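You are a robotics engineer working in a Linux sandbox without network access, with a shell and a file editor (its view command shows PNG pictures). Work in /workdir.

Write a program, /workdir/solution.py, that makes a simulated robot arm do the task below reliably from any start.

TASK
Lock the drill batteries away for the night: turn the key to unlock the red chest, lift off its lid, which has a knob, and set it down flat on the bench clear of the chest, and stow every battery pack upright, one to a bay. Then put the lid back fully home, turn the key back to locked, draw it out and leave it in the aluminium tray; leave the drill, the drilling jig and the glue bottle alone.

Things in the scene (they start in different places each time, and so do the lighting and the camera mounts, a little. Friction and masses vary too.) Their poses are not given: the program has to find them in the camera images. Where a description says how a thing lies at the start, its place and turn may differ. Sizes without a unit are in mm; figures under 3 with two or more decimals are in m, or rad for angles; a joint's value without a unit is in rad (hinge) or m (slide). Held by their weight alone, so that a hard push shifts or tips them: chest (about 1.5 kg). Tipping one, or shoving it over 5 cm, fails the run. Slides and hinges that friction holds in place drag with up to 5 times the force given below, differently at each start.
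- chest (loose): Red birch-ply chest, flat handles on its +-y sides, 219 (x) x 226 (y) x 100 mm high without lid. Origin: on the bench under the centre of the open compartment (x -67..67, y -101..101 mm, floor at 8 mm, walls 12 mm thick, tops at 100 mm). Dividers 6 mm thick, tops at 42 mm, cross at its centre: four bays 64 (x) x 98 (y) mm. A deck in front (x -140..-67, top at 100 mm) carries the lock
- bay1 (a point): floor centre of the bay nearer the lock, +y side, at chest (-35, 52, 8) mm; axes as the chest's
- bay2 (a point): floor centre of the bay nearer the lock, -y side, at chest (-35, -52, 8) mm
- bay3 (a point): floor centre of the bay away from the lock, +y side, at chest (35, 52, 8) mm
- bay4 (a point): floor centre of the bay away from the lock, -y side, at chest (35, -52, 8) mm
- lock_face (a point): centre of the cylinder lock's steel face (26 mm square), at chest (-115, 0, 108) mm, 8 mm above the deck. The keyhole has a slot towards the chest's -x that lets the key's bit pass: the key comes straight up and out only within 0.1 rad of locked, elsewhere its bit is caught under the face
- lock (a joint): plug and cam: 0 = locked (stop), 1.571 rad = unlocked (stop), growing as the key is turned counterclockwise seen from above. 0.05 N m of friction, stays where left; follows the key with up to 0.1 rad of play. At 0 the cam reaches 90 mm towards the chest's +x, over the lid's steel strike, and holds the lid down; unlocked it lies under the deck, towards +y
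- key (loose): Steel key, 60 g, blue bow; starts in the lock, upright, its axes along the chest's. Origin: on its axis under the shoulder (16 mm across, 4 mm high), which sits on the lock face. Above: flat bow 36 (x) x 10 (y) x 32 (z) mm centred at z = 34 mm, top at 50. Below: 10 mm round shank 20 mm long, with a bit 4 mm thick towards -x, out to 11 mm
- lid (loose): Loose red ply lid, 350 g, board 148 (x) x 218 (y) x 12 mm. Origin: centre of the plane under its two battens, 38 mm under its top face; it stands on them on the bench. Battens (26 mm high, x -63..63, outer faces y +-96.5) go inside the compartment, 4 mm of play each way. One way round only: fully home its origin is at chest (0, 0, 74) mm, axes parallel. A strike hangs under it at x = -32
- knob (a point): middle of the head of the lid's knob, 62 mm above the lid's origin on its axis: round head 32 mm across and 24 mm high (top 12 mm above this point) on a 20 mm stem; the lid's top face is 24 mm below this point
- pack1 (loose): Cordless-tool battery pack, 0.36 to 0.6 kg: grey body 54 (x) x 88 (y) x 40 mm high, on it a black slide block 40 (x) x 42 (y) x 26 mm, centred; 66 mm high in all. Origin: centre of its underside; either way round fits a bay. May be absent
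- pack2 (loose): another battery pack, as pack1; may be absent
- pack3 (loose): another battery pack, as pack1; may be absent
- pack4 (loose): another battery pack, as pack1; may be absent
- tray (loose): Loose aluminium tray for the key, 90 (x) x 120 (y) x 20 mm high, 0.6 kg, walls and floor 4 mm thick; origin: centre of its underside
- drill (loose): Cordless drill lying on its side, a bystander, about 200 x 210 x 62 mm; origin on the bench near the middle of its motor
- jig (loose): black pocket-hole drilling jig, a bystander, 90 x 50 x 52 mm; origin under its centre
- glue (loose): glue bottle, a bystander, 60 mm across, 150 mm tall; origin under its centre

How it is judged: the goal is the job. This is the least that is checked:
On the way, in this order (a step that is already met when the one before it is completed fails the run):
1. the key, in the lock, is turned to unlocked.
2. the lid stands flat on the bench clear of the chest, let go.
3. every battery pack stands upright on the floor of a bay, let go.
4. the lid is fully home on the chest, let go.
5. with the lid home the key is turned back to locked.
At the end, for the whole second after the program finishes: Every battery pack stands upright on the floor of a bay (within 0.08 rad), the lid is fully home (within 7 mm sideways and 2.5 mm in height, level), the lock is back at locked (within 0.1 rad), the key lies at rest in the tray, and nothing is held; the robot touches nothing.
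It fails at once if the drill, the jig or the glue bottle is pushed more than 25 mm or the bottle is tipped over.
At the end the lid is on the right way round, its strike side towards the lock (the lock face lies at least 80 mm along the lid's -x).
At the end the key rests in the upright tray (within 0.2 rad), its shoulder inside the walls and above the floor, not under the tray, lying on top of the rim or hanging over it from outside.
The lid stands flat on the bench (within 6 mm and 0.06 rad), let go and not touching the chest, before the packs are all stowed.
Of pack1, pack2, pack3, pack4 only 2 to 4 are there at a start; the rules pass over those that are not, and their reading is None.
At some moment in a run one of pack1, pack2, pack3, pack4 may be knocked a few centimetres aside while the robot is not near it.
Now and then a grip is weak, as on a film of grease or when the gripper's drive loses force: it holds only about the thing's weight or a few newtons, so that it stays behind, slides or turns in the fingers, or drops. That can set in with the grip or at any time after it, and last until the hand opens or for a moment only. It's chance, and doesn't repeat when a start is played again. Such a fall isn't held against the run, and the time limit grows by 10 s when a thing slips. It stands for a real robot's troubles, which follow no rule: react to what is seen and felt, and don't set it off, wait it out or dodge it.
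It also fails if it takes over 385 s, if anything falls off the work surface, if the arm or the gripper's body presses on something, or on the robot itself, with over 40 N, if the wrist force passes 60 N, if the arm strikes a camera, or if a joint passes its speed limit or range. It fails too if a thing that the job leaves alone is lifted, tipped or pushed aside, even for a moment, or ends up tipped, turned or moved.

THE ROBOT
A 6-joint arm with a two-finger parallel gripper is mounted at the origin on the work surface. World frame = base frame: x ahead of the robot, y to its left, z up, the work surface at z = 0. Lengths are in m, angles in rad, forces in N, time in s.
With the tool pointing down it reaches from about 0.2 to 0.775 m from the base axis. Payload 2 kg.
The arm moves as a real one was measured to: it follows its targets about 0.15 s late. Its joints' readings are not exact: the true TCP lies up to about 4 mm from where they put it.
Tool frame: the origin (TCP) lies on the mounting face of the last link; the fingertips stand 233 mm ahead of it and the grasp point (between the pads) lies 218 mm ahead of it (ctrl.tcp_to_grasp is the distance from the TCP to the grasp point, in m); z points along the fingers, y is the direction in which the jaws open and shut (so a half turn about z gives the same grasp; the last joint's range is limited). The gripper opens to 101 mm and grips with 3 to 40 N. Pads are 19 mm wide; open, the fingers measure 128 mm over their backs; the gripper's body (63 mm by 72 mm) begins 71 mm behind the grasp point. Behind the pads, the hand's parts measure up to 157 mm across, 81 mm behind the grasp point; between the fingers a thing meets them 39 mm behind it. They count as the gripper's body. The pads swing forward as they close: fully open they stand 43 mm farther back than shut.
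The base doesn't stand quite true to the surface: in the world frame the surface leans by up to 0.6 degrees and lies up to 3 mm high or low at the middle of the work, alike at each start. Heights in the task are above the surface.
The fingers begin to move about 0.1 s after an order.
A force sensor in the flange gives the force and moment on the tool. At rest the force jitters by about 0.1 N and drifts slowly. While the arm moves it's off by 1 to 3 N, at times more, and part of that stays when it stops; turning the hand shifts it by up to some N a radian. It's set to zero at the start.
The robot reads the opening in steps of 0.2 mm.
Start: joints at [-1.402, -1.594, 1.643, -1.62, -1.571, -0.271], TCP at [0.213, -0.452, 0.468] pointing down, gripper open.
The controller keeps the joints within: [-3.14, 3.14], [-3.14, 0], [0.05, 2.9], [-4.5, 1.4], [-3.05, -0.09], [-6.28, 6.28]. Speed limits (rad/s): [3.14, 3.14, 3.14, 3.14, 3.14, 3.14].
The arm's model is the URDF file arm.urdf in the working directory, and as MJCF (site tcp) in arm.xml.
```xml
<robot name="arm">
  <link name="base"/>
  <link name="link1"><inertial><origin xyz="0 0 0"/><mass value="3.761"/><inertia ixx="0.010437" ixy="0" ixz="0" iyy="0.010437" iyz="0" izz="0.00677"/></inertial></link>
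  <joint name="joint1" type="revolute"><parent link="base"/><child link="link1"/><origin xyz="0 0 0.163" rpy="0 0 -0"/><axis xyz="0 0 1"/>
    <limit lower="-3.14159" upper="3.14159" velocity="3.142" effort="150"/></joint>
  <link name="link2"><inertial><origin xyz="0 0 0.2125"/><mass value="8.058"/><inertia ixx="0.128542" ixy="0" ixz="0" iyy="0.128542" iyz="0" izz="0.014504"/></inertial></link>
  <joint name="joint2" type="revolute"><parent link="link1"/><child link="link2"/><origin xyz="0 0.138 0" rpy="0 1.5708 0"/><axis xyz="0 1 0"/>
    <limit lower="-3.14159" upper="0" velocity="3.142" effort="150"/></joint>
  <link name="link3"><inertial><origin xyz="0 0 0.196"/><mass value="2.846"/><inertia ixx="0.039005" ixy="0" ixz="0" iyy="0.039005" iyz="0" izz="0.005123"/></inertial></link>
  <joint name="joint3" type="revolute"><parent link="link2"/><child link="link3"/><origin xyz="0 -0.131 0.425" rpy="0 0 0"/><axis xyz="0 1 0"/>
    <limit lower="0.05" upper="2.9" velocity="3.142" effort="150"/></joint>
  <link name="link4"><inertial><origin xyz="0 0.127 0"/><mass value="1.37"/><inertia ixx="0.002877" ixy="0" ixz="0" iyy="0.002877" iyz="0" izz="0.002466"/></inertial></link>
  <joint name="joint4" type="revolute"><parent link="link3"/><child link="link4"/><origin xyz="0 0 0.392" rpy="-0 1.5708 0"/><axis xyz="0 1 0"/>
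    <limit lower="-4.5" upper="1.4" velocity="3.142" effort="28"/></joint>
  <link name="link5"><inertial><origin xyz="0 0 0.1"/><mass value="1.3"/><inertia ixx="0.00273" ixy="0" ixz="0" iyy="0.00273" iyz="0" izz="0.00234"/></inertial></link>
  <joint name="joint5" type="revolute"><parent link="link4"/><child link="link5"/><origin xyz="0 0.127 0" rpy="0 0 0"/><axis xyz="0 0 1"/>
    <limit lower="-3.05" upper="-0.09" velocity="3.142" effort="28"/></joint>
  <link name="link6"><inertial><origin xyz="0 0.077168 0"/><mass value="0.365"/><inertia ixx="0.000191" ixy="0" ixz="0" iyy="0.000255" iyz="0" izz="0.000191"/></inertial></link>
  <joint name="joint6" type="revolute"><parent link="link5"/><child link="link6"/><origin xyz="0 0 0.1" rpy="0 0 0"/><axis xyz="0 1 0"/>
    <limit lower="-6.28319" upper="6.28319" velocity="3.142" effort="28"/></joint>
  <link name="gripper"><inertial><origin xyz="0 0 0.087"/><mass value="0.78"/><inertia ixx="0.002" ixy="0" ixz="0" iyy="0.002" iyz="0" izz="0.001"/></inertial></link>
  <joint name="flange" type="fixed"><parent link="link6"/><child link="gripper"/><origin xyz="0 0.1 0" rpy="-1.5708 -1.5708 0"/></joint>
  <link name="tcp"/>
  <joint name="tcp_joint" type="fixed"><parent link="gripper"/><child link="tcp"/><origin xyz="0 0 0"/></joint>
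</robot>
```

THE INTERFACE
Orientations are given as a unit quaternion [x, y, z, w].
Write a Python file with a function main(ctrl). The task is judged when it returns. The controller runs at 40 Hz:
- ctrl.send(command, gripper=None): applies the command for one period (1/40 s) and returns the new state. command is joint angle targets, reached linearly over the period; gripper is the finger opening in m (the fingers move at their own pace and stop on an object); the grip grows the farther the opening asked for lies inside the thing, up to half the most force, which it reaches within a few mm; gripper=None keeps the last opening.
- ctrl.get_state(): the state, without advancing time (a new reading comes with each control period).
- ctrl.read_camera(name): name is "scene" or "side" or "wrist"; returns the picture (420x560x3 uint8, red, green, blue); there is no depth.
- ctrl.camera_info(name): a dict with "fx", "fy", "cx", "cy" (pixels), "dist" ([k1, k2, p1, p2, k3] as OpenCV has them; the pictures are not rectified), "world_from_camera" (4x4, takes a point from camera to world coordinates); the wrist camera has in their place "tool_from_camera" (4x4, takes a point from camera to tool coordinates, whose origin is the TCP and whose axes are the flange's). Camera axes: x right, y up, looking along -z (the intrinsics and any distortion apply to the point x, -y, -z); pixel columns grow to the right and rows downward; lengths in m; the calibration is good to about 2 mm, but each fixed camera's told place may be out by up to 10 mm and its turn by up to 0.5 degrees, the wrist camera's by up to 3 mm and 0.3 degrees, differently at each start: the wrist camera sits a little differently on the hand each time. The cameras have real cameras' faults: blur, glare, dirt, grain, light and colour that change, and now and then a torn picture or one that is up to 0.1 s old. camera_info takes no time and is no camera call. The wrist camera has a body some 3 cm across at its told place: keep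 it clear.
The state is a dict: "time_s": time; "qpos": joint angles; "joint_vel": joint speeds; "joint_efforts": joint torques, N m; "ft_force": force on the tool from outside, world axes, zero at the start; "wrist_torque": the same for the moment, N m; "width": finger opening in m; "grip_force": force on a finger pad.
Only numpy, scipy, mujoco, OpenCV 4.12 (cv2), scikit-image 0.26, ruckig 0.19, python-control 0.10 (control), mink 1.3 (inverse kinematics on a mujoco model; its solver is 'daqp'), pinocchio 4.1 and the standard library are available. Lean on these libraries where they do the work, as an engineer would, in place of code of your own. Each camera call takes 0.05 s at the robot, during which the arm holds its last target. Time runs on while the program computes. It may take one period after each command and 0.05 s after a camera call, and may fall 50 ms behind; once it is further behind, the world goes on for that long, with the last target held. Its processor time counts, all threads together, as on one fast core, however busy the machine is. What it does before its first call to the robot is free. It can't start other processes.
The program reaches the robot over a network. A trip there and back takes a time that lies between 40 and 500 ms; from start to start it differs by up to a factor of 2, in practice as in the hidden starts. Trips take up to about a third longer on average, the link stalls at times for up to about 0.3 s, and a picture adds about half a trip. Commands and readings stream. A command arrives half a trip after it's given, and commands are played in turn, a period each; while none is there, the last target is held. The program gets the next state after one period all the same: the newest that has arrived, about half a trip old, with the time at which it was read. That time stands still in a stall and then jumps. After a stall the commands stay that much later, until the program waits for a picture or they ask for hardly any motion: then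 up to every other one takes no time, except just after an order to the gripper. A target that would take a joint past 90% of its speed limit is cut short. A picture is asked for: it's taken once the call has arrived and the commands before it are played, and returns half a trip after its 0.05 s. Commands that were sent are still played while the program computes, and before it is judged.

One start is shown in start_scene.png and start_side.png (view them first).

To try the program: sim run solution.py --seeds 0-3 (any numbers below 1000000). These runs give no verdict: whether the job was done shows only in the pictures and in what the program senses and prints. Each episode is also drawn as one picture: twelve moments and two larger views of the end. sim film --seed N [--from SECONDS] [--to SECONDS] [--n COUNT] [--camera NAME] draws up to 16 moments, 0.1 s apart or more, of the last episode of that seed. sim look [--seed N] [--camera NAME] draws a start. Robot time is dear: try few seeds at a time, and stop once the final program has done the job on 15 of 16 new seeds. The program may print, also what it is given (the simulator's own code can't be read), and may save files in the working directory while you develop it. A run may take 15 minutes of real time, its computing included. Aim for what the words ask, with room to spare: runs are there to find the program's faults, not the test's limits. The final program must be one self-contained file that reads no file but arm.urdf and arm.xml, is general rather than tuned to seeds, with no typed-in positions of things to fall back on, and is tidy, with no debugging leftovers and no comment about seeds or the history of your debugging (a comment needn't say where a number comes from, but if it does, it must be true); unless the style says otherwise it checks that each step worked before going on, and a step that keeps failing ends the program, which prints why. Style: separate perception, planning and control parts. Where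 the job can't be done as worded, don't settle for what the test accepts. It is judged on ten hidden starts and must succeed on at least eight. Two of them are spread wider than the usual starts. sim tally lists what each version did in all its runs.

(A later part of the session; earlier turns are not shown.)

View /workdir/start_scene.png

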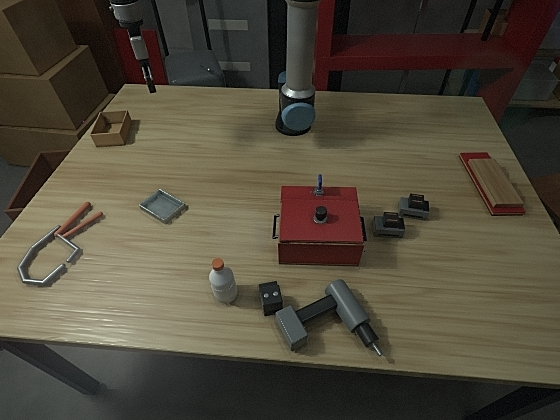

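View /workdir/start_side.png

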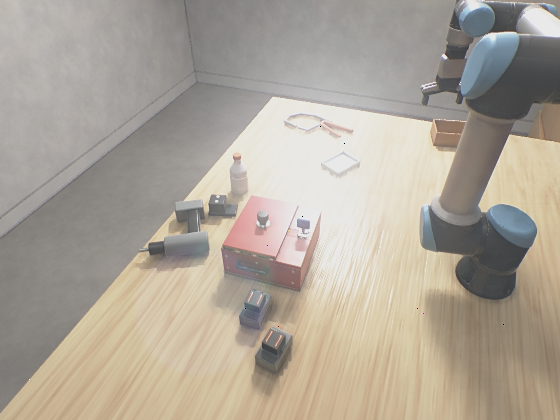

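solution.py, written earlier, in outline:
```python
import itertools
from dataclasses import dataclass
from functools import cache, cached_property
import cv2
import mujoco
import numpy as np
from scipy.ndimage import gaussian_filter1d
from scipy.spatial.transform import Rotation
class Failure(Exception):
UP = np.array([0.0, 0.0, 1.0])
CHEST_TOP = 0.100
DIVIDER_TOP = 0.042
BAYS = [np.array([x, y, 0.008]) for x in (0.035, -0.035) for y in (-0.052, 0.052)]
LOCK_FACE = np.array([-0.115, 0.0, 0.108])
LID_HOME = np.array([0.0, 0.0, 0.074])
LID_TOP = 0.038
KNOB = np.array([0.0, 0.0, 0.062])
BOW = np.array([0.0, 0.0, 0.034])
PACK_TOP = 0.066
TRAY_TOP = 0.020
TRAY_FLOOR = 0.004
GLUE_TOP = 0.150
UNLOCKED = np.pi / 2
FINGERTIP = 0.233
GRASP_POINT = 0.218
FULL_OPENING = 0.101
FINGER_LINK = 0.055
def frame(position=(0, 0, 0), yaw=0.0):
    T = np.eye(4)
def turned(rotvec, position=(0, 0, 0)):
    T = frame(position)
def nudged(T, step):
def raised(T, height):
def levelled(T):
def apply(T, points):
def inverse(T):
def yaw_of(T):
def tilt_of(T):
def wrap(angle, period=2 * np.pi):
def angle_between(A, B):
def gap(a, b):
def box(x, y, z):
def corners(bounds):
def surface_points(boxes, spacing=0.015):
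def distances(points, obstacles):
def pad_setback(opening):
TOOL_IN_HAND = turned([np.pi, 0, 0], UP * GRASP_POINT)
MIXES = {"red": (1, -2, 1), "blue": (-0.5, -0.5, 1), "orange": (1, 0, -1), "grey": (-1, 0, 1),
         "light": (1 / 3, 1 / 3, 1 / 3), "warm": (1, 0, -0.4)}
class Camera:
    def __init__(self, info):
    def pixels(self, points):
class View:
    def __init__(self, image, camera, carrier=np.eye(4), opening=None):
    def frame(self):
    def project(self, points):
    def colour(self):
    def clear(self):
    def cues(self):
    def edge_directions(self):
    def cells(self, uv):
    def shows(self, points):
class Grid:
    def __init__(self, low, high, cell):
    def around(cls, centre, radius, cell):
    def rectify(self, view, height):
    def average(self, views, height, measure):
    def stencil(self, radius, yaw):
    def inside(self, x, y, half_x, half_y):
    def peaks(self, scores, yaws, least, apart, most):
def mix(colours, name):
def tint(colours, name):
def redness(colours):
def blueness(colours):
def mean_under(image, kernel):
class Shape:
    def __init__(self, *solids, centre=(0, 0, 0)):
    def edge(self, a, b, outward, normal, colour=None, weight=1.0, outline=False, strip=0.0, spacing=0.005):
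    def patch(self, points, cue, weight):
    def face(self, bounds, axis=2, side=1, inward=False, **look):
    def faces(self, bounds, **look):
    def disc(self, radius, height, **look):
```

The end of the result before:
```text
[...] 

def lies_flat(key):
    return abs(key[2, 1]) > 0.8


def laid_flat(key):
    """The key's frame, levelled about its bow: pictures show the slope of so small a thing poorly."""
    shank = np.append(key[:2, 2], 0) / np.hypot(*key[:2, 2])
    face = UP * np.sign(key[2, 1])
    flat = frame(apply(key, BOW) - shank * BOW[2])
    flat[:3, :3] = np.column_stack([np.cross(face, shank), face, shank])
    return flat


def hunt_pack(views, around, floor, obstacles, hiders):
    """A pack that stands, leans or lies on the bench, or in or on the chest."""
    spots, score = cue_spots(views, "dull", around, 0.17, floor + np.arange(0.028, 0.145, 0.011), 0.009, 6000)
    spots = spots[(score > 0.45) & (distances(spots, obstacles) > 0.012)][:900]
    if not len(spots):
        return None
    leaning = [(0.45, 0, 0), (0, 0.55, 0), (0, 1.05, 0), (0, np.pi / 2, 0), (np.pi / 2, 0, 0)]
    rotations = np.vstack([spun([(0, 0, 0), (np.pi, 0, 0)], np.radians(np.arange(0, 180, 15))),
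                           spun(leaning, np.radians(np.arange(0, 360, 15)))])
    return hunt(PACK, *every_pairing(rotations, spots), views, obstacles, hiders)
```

```bash
cd /workdir && for s in 1000 1001 1002 1003; do sim run solution.py --seeds $s > f_$s.log 2>&1 & done; wait; for s in 1000 1001 1002 1003; do echo "=== $s"; cat f_$s.log; done
```

```text
=== 1000
seed 1000: ran (301.47 s, 12.17 s of it while the program computed)
  peaks (forces smoothed over 0.04 s; joint_speed as a share of its limit): {'wrist_N': 26.73, 'joint_speed': 0.69}
  printed:
     19.7 s  done: survey the bench
     33.5 s  done: measure the chest
     48.0 s  done: unlock the chest
     75.8 s  done: set the lid aside
     78.5 s  done: look into the chest
     78.5 s  done: count the packs
    106.3 s  failed to stow a pack: the pack had to be moved into the open first
    116.7 s  failed to stow a pack: it slid in the fingers
    150.5 s  done: stow a pack
    150.5 s  done: count the packs
    182.4 s  done: stow a pack
    182.4 s  done: count the packs
    214.0 s  done: stow a pack
    230.5 s  done: count the packs
    257.8 s  done: put the lid home
    261.9 s  done: measure the tray
    275.9 s  done: lock the chest
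    296.7 s  done: leave the key in the tray
seed 1000 drawn, picture: /workdir/pics/film_33_1000.png
1 run
=== 1001
seed 1001: ran (234.3 s, 11.31 s of it while the program computed)
  peaks (forces smoothed over 0.04 s; joint_speed as a share of its limit): {'wrist_N': 15.11, 'joint_speed': 0.69}
  printed:
     16.9 s  done: survey the bench
     30.6 s  done: measure the chest
     42.7 s  done: unlock the chest
     68.2 s  done: set the lid aside
     70.5 s  done: look into the chest
     70.5 s  done: count the packs
     99.4 s  done: stow a pack
     99.4 s  done: count the packs
    125.2 s  done: stow a pack
    125.2 s  done: count the packs
    158.5 s  done: stow a pack
    172.6 s  done: count the packs
    196.0 s  done: put the lid home
    199.5 s  done: measure the tray
    211.9 s  done: lock the chest
    231.0 s  done: leave the key in the tray
seed 1001 drawn, picture: /workdir/pics/film_31_1001.png
1 run
=== 1002
seed 1002: ran (333.72 s, 16.1 s of it while the program computed)
  peaks (forces smoothed over 0.04 s; joint_speed as a share of its limit): {'wrist_N': 24.09, 'joint_speed': 0.7}
  printed:
     18.6 s  done: survey the bench
     33.0 s  done: measure the chest
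     47.3 s  done: unlock the chest
     76.0 s  done: set the lid aside
     78.8 s  done: look into the chest
     78.8 s  done: count the packs
    109.4 s  done: stow a pack
    109.4 s  done: count the packs
    141.2 s  done: stow a pack
    141.2 s  done: count the packs
    172.9 s  done: stow a pack
    172.9 s  done: count the packs
    213.3 s  done: stow a pack
    213.3 s  done: count the packs
    239.4 s  done: put the lid home
    243.8 s  done: measure the tray
    257.3 s  done: lock the chest
    277.9 s  failed to leave the key in the tray: the key does not lie in the tray
    294.7 s  failed to leave the key in the tray: the hand does not fit there
    330.8 s  done: leave the key in the tray
seed 1002 drawn, picture: /workdir/pics/film_32_1002.png
1 run
=== 1003
seed 1003: ran (251.36 s, 9.82 s of it while the program computed)
  peaks (forces smoothed over 0.04 s; joint_speed as a share of its limit): {'wrist_N': 12.76, 'joint_speed': 0.68}
  printed:
     16.3 s  done: survey the bench
     29.4 s  done: measure the chest
     41.7 s  done: unlock the chest
     69.3 s  done: set the lid aside
     71.7 s  done: look into the chest
     71.7 s  done: count the packs
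    100.4 s  done: stow a pack
    100.4 s  done: count the packs
    132.4 s  done: stow a pack
    132.4 s  done: count the packs
    157.5 s  done: stow a pack
    157.5 s  done: count the packs
    187.5 s  done: stow a pack
    187.5 s  done: count the packs
    212.3 s  done: put the lid home
    215.8 s  done: measure the tray
    229.0 s  done: lock the chest
    248.0 s  done: leave the key in the tray
seed 1003 drawn, picture: /workdir/pics/film_34_1003.png
1 run
```

View /workdir/pics/film_33_1000.png

View /workdir/pics/film_32_1002.png

View /workdir/pics/film_31_1001.png

View /workdir/pics/film_34_1003.png

```bash
cd /workdir && sim tally | tail -3; sim film --help
```

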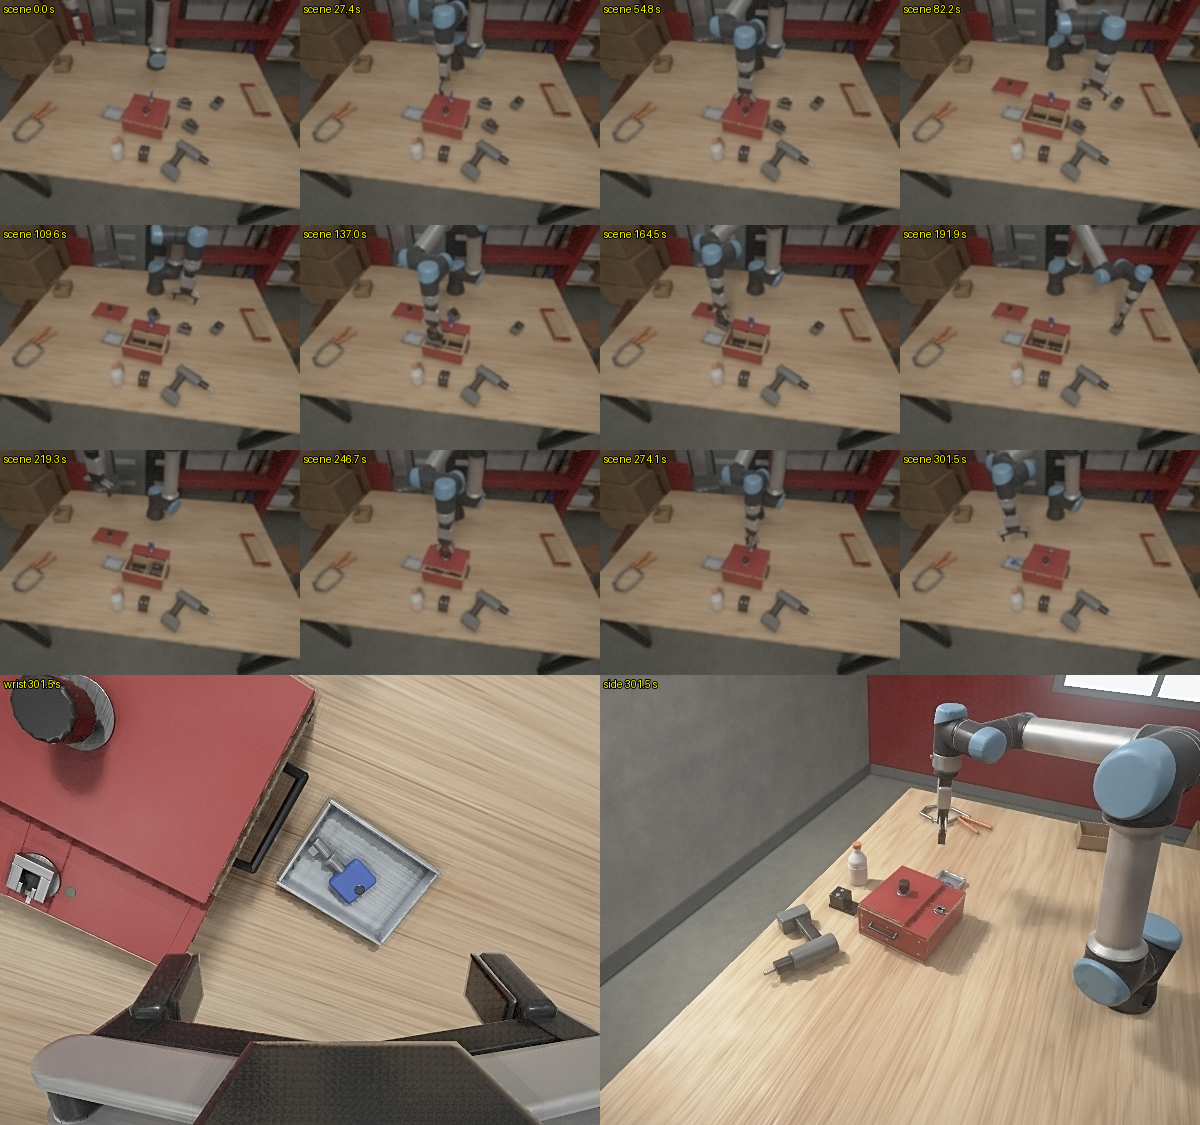

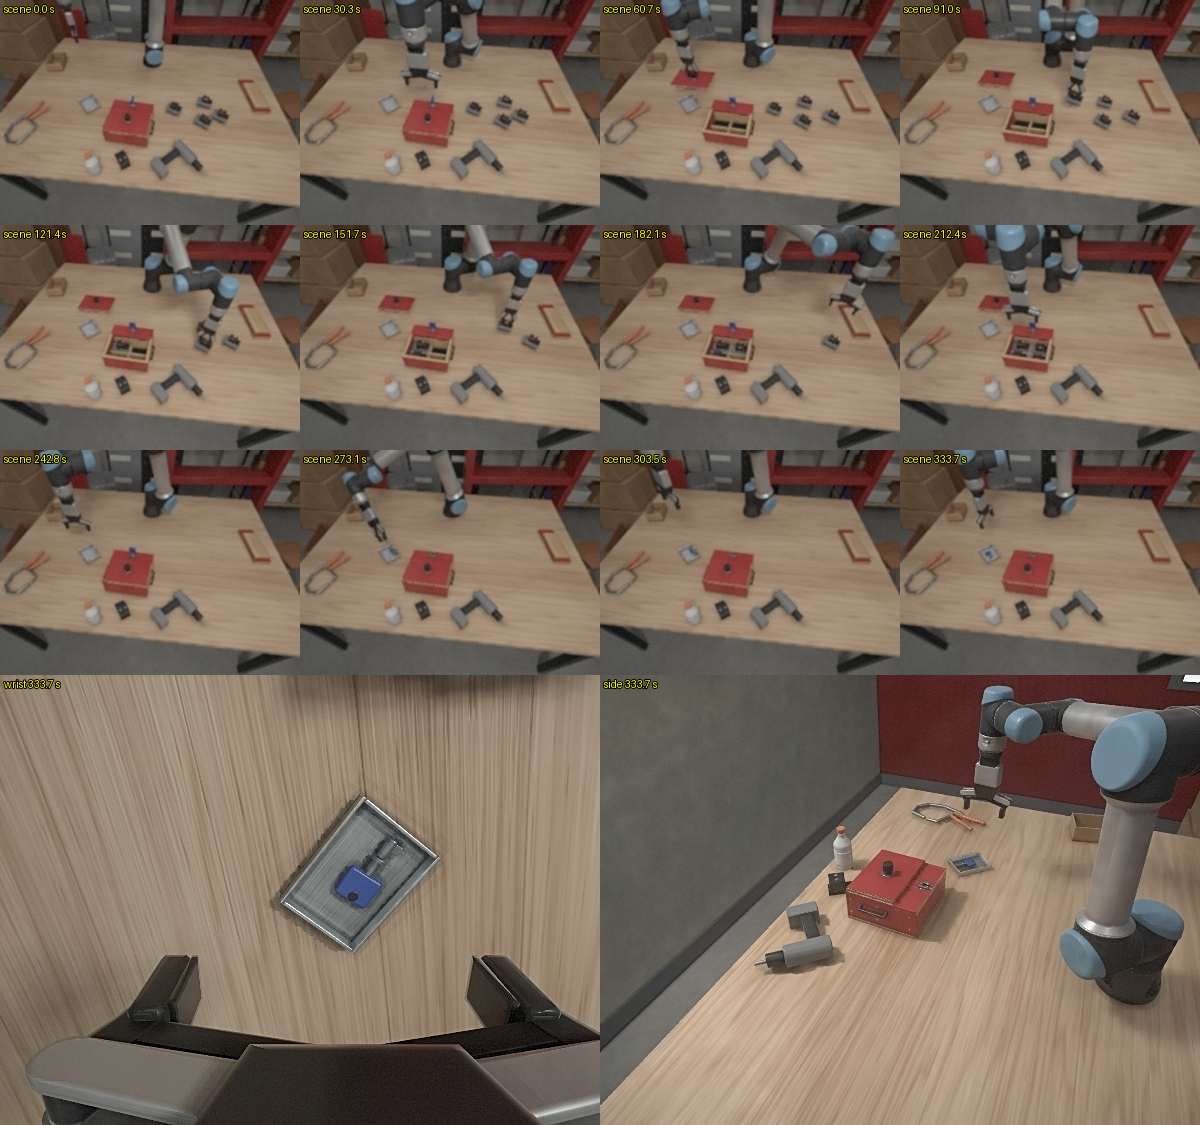

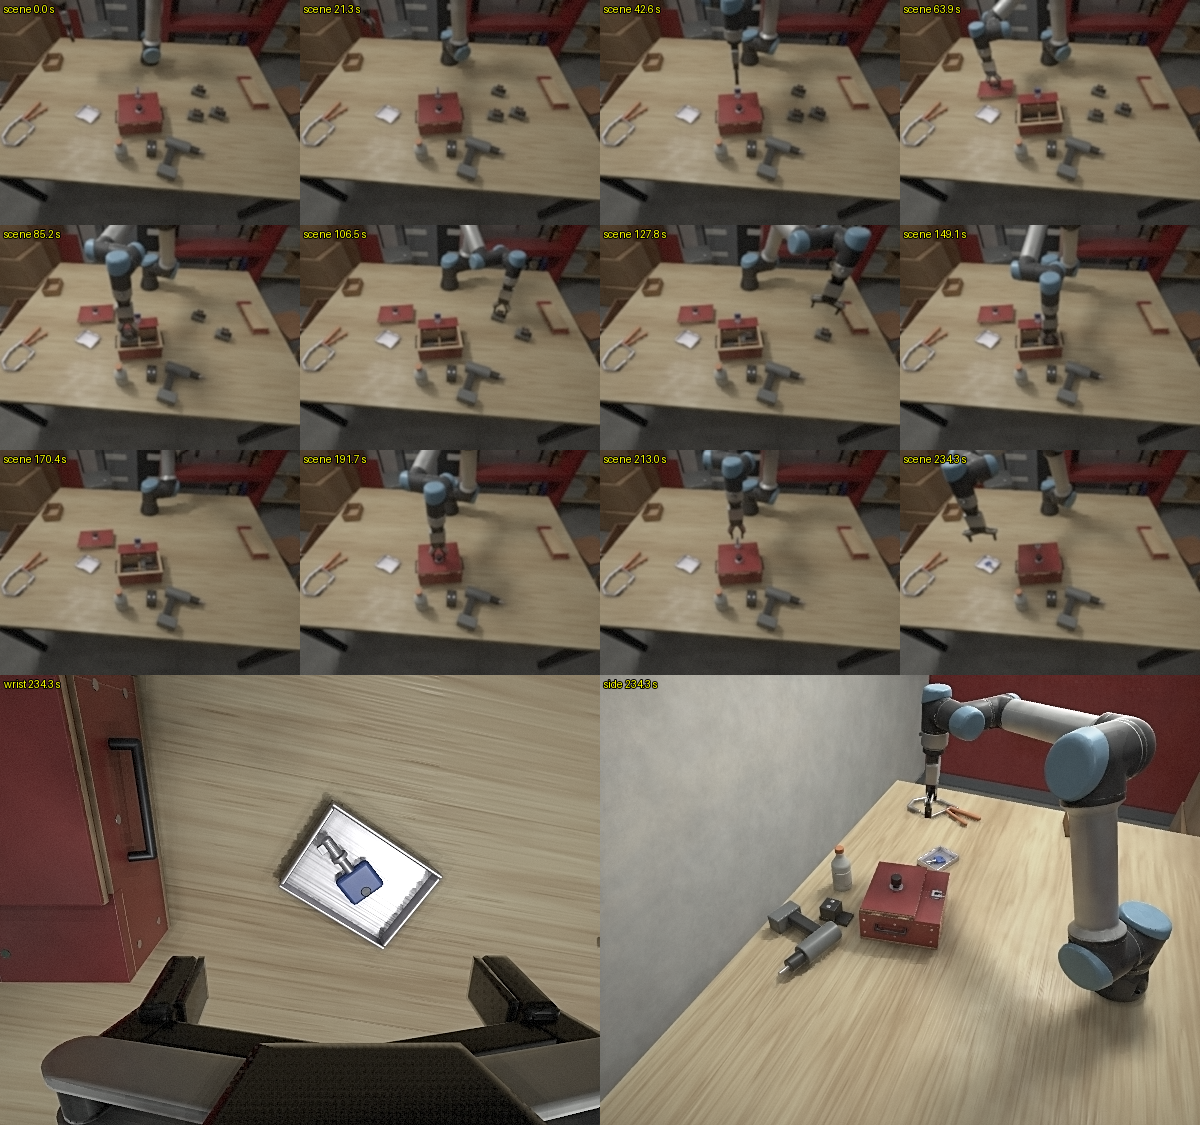

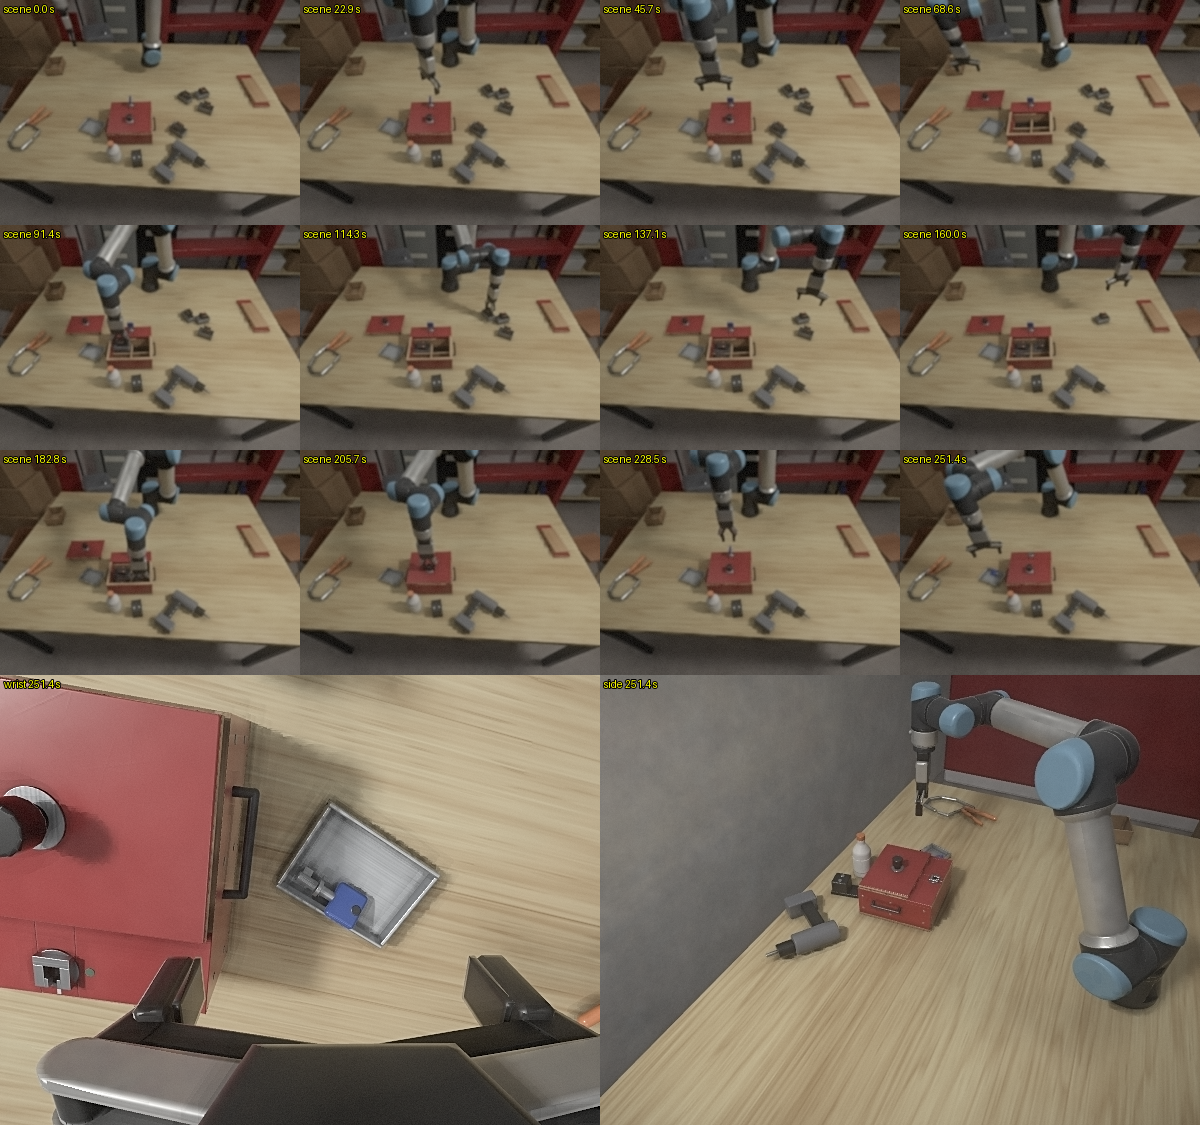

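```text
version 18, inj_f.py: 1 runs, on seeds 206; peak wrist force 20 N, highest fall 7 mm, largest shift of a thing to be left alone 0 mm
version 19, inj_d.py: 1 runs, on seeds 8; peak wrist force 31 N, highest fall 106 mm, largest shift of a thing to be left alone 0 mm
version 20, solution.py as it stands: 4 runs, on seeds 1000-1003; peak wrist force 27 N, highest fall 2 mm, largest shift of a thing to be left alone 0 mm
usage: sim film [-h] [--seed SEED] [--from START] [--to STOP] [--n N]
                [--camera CAMERA]

options:
  -h, --help       show this help message and exit
  --seed SEED
  --from START
  --to STOP
  --n N
  --camera CAMERA
```

```bash
cd /workdir && sim film --seed 1002 --from 266 --to 277 --n 16 --camera wrist; sim film --seed 1003 --from 238 --to 246 --n 16 --camera wrist
```

```text
picture: /workdir/pics/part_1_1002.png
picture: /workdir/pics/part_2_1003.png
```

View /workdir/pics/part_1_1002.png

View /workdir/pics/part_2_1003.png

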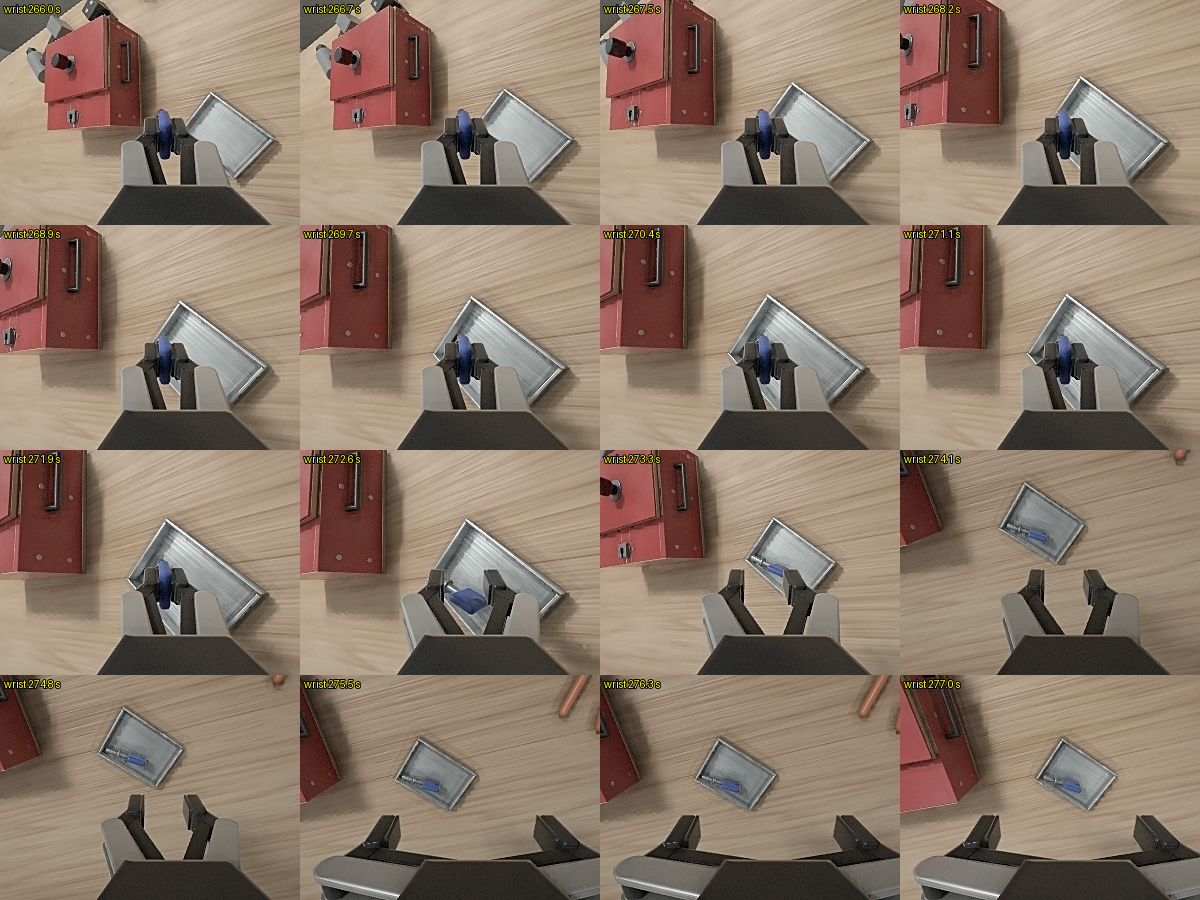

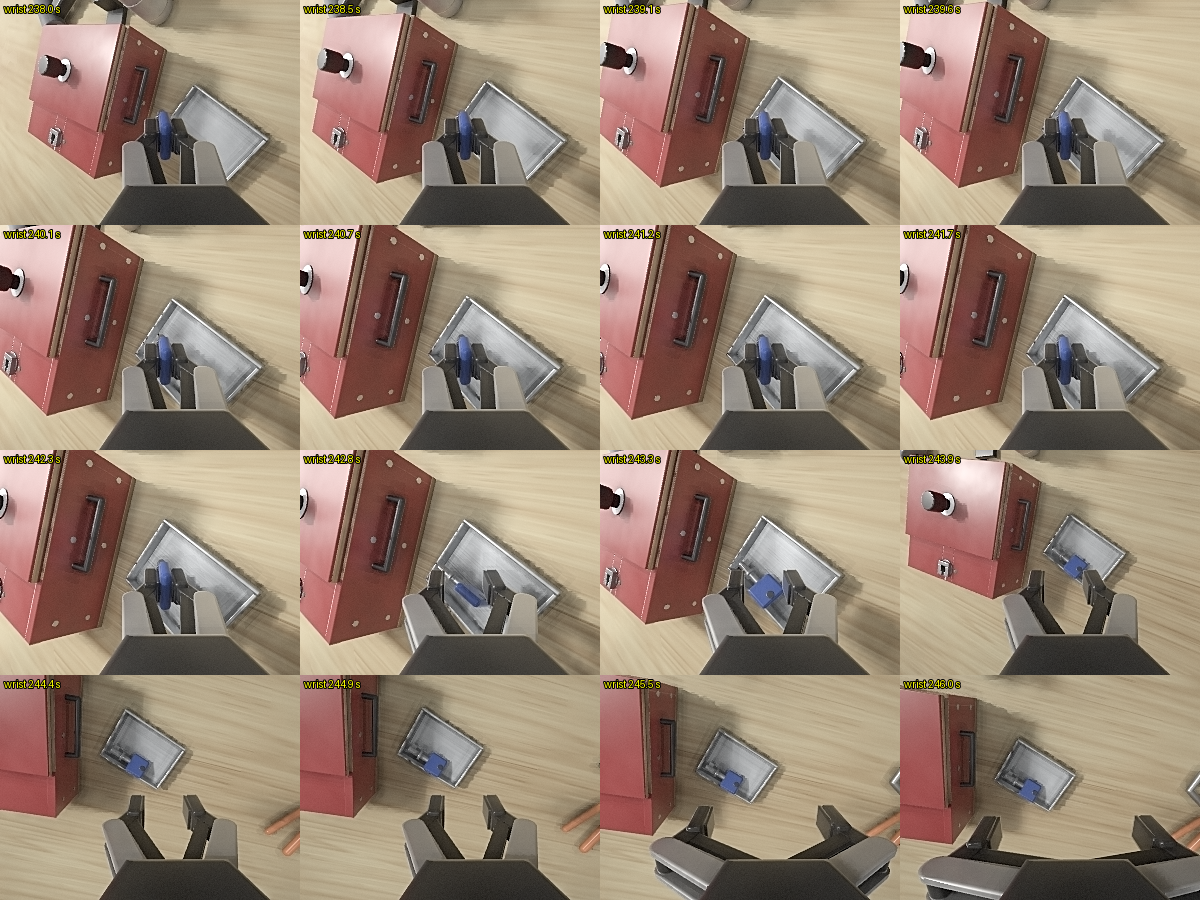

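```bash
cd /workdir && cat > rel.py <<'E'
import numpy as np, mujoco, itertools, sys
from solution import *
def model(mu,muf,steel):
    m1,m2=(0.02,0.04) if steel else (0.045,0.015)
    return mujoco.MjModel.from_xml_string(f'''<mujoco><option timestep="0.001" cone="elliptic" impratio="5"/><default><geom solref="0.005 1" friction="{muf}"/></default><worldbody>
<geom type="plane" size="1 1 1" pos="0 0 0.004"/>
<geom type="box" size=".002 .06 .01" pos=".043 0 .01"/><geom type="box" size=".002 .06 .01" pos="-.043 0 .01"/>
<geom type="box" size=".045 .002 .01" pos="0 .058 .01"/><geom type="box" size=".045 .002 .01" pos="0 -.058 .01"/>
<body name="key"><freejoint/><geom type="box" size=".018 .005 .016" pos="0 0 .034" mass="{m1}"/><geom type="cylinder" size=".005 .019" pos="0 0 -.001" mass="{m2}"/>
<geom type="cylinder" size=".008 .002" pos="0 0 .002" mass=".002"/><geom type="box" size=".004 .002 .004" pos="-.007 0 -.015" mass=".001"/></body>
<body name="a"><freejoint/><geom type="box" size=".0095 .006 .022" mass="50" friction="{mu}" contype="2" conaffinity="1"/></body>
<body name="b"><freejoint/><geom type="box" size=".0095 .006 .022" mass="50" friction="{mu}" contype="2" conaffinity="1"/></body>
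</worldbody></mujoco>''')
def pose(T): 
    q=Rotation.from_matrix(T[:3,:3]).as_quat(); return [*T[:3,3],q[3],*q[:3]]
def trial(lean,roll,opening,x0,rng):
    m=model(rng.uniform(.6,1.5),rng.uniform(.25,.7),rng.random()<.5); d=mujoco.MjData(m)
    key=frame(UP*TRAY_FLOOR,np.pi/2)@turned([0,lean,0],[x0,0,0.004+rng.uniform(0,.003)])@frame(UP*.02,roll)
    hand=key@frame(BOW); d.qpos[:7]=pose(key); sp=rng.uniform(.06,.15)
    def pads(t):
        o=min(.010+sp*t,opening); s=np.clip((t-(opening-.01)/sp-.4)/.45,0,1); s=s**3*(10-15*s+6*s*s)
        up=max(t-(opening-.01)/sp-.75,0)**2*.9
        return [raised(hand@frame([0,k*(o/2+.006),-.015+.022+pad_setback(o)+.05*s]),up) for k in (1,-1)]
    P=pads(0)
    for i in range(2300):
        if i%5==0:
            P,Q=pads(i*.001),pads(i*.001+.005)
            for k in (0,1):
                d.qpos[7+7*k:14+7*k]=pose(P[k]); d.qvel[6+6*k:12+6*k]=[*(Q[k]-P[k])[:3,3]/.005+[0,0,.025],0,0,0]
        mujoco.mj_step(m,d)
    T=frame(d.xpos[1]); T[:3,:3]=d.xmat[1].reshape(3,3); b=apply(T,BOW)
    flat=abs(T[2,1])>.9 and b[2]<.016 and abs(b[0])<.04 and abs(b[1])<.056
    ins=abs(T[0,3])<.04 and abs(T[1,3])<.055 and T[2,3]<.02
    return flat,ins,abs(b[0]),b[1]
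from multiprocessing import Pool
def job(a):
    rng=np.random.default_rng(1); r=np.array([trial(*a,rng) for _ in range(16)]); return a,r.mean(0).round(3),r[:,3].max().round(3)
if __name__=='__main__':
    A=[(l,r,o,-.036) for l in (.75,.55,.35,.2) for r in (1.0,np.pi-1,1.3,np.pi-1.3,np.pi/2) for o in (.036,.06)]
    for x in Pool().imap(job,A): print(np.round(x[0],3),*x[1:])
E
nproc; time python3 rel.py
```

```text
4
[ 0.75   1.     0.036 -0.036] [0.062 0.688 0.015 0.015] 0.022
[ 0.75   1.     0.06  -0.036] [0.125 0.562 0.018 0.019] 0.025
[ 0.75   2.142  0.036 -0.036] [1.    1.    0.006 0.018] 0.029
[ 0.75   2.142  0.06  -0.036] [0.688 0.75  0.005 0.017] 0.024
[ 0.75   1.3    0.036 -0.036] [0.938 1.    0.006 0.015] 0.025
[ 0.75   1.3    0.06  -0.036] [1.    1.    0.002 0.016] 0.025
[ 0.75   1.842  0.036 -0.036] [1.    1.    0.008 0.014] 0.026
[ 0.75   1.842  0.06  -0.036] [1.    1.    0.002 0.015] 0.02
[ 0.75   1.571  0.036 -0.036] [1.    1.    0.001 0.015] 0.027
[ 0.75   1.571  0.06  -0.036] [1.    1.    0.    0.015] 0.02
[ 0.55   1.     0.036 -0.036] [0.062 0.688 0.013 0.016] 0.024
[ 0.55   1.     0.06  -0.036] [0.062 0.688 0.011 0.018] 0.024
[ 0.55   2.142  0.036 -0.036] [1.    1.    0.003 0.019] 0.034
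[ 0.55   2.142  0.06  -0.036] [1.    1.    0.004 0.011] 0.026
[ 0.55   1.3    0.036 -0.036] [0.562 1.    0.014 0.013] 0.027
[ 0.55   1.3    0.06  -0.036] [0.875 1.    0.003 0.012] 0.023
[ 0.55   1.842  0.036 -0.036] [1.    1.    0.008 0.017] 0.028
[ 0.55   1.842  0.06  -0.036] [1.    1.    0.001 0.011] 0.025
[ 0.55   1.571  0.036 -0.036] [1.    1.    0.001 0.017] 0.028
[ 0.55   1.571  0.06  -0.036] [1.    1.    0.001 0.012] 0.025
[ 0.35   1.     0.036 -0.036] [0.188 0.75  0.02  0.019] 0.03
[ 0.35   1.     0.06  -0.036] [0.375 0.75  0.017 0.022] 0.032
[ 0.35   2.142  0.036 -0.036] [1.    1.    0.009 0.021] 0.029
[ 0.35   2.142  0.06  -0.036] [1.    1.    0.01  0.013] 0.024
[ 0.35   1.3    0.036 -0.036] [0.312 0.75  0.022 0.016] 0.034
[ 0.35   1.3    0.06  -0.036] [0.5   0.875 0.011 0.013] 0.024
[ 0.35   1.842  0.036 -0.036] [1.    1.    0.004 0.022] 0.03
[ 0.35   1.842  0.06  -0.036] [1.    1.    0.002 0.015] 0.027
[ 0.35   1.571  0.036 -0.036] [1.    1.    0.002 0.022] 0.029
[ 0.35   1.571  0.06  -0.036] [1.    1.    0.    0.015] 0.027
[ 0.2    1.     0.036 -0.036] [0.188 0.875 0.021 0.022] 0.031
[ 0.2    1.     0.06  -0.036] [0.5   0.625 0.011 0.025] 0.034
[ 0.2    2.142  0.036 -0.036] [1.    1.    0.017 0.023] 0.03
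[ 0.2    2.142  0.06  -0.036] [1.    1.    0.014 0.017] 0.026
[ 0.2    1.3    0.036 -0.036] [0.188 0.75  0.026 0.018] 0.025
[ 0.2    1.3    0.06  -0.036] [0.25  0.938 0.017 0.016] 0.027
[ 0.2    1.842  0.036 -0.036] [1.    1.    0.002 0.025] 0.03
[ 0.2    1.842  0.06  -0.036] [1.    1.    0.003 0.02 ] 0.029
[ 0.2    1.571  0.036 -0.036] [1.    1.    0.002 0.026] 0.031
[ 0.2    1.571  0.06  -0.036] [1.    1.    0.002 0.02 ] 0.028

real	0m23.742s
user	1m24.981s
sys	0m0.294s
```

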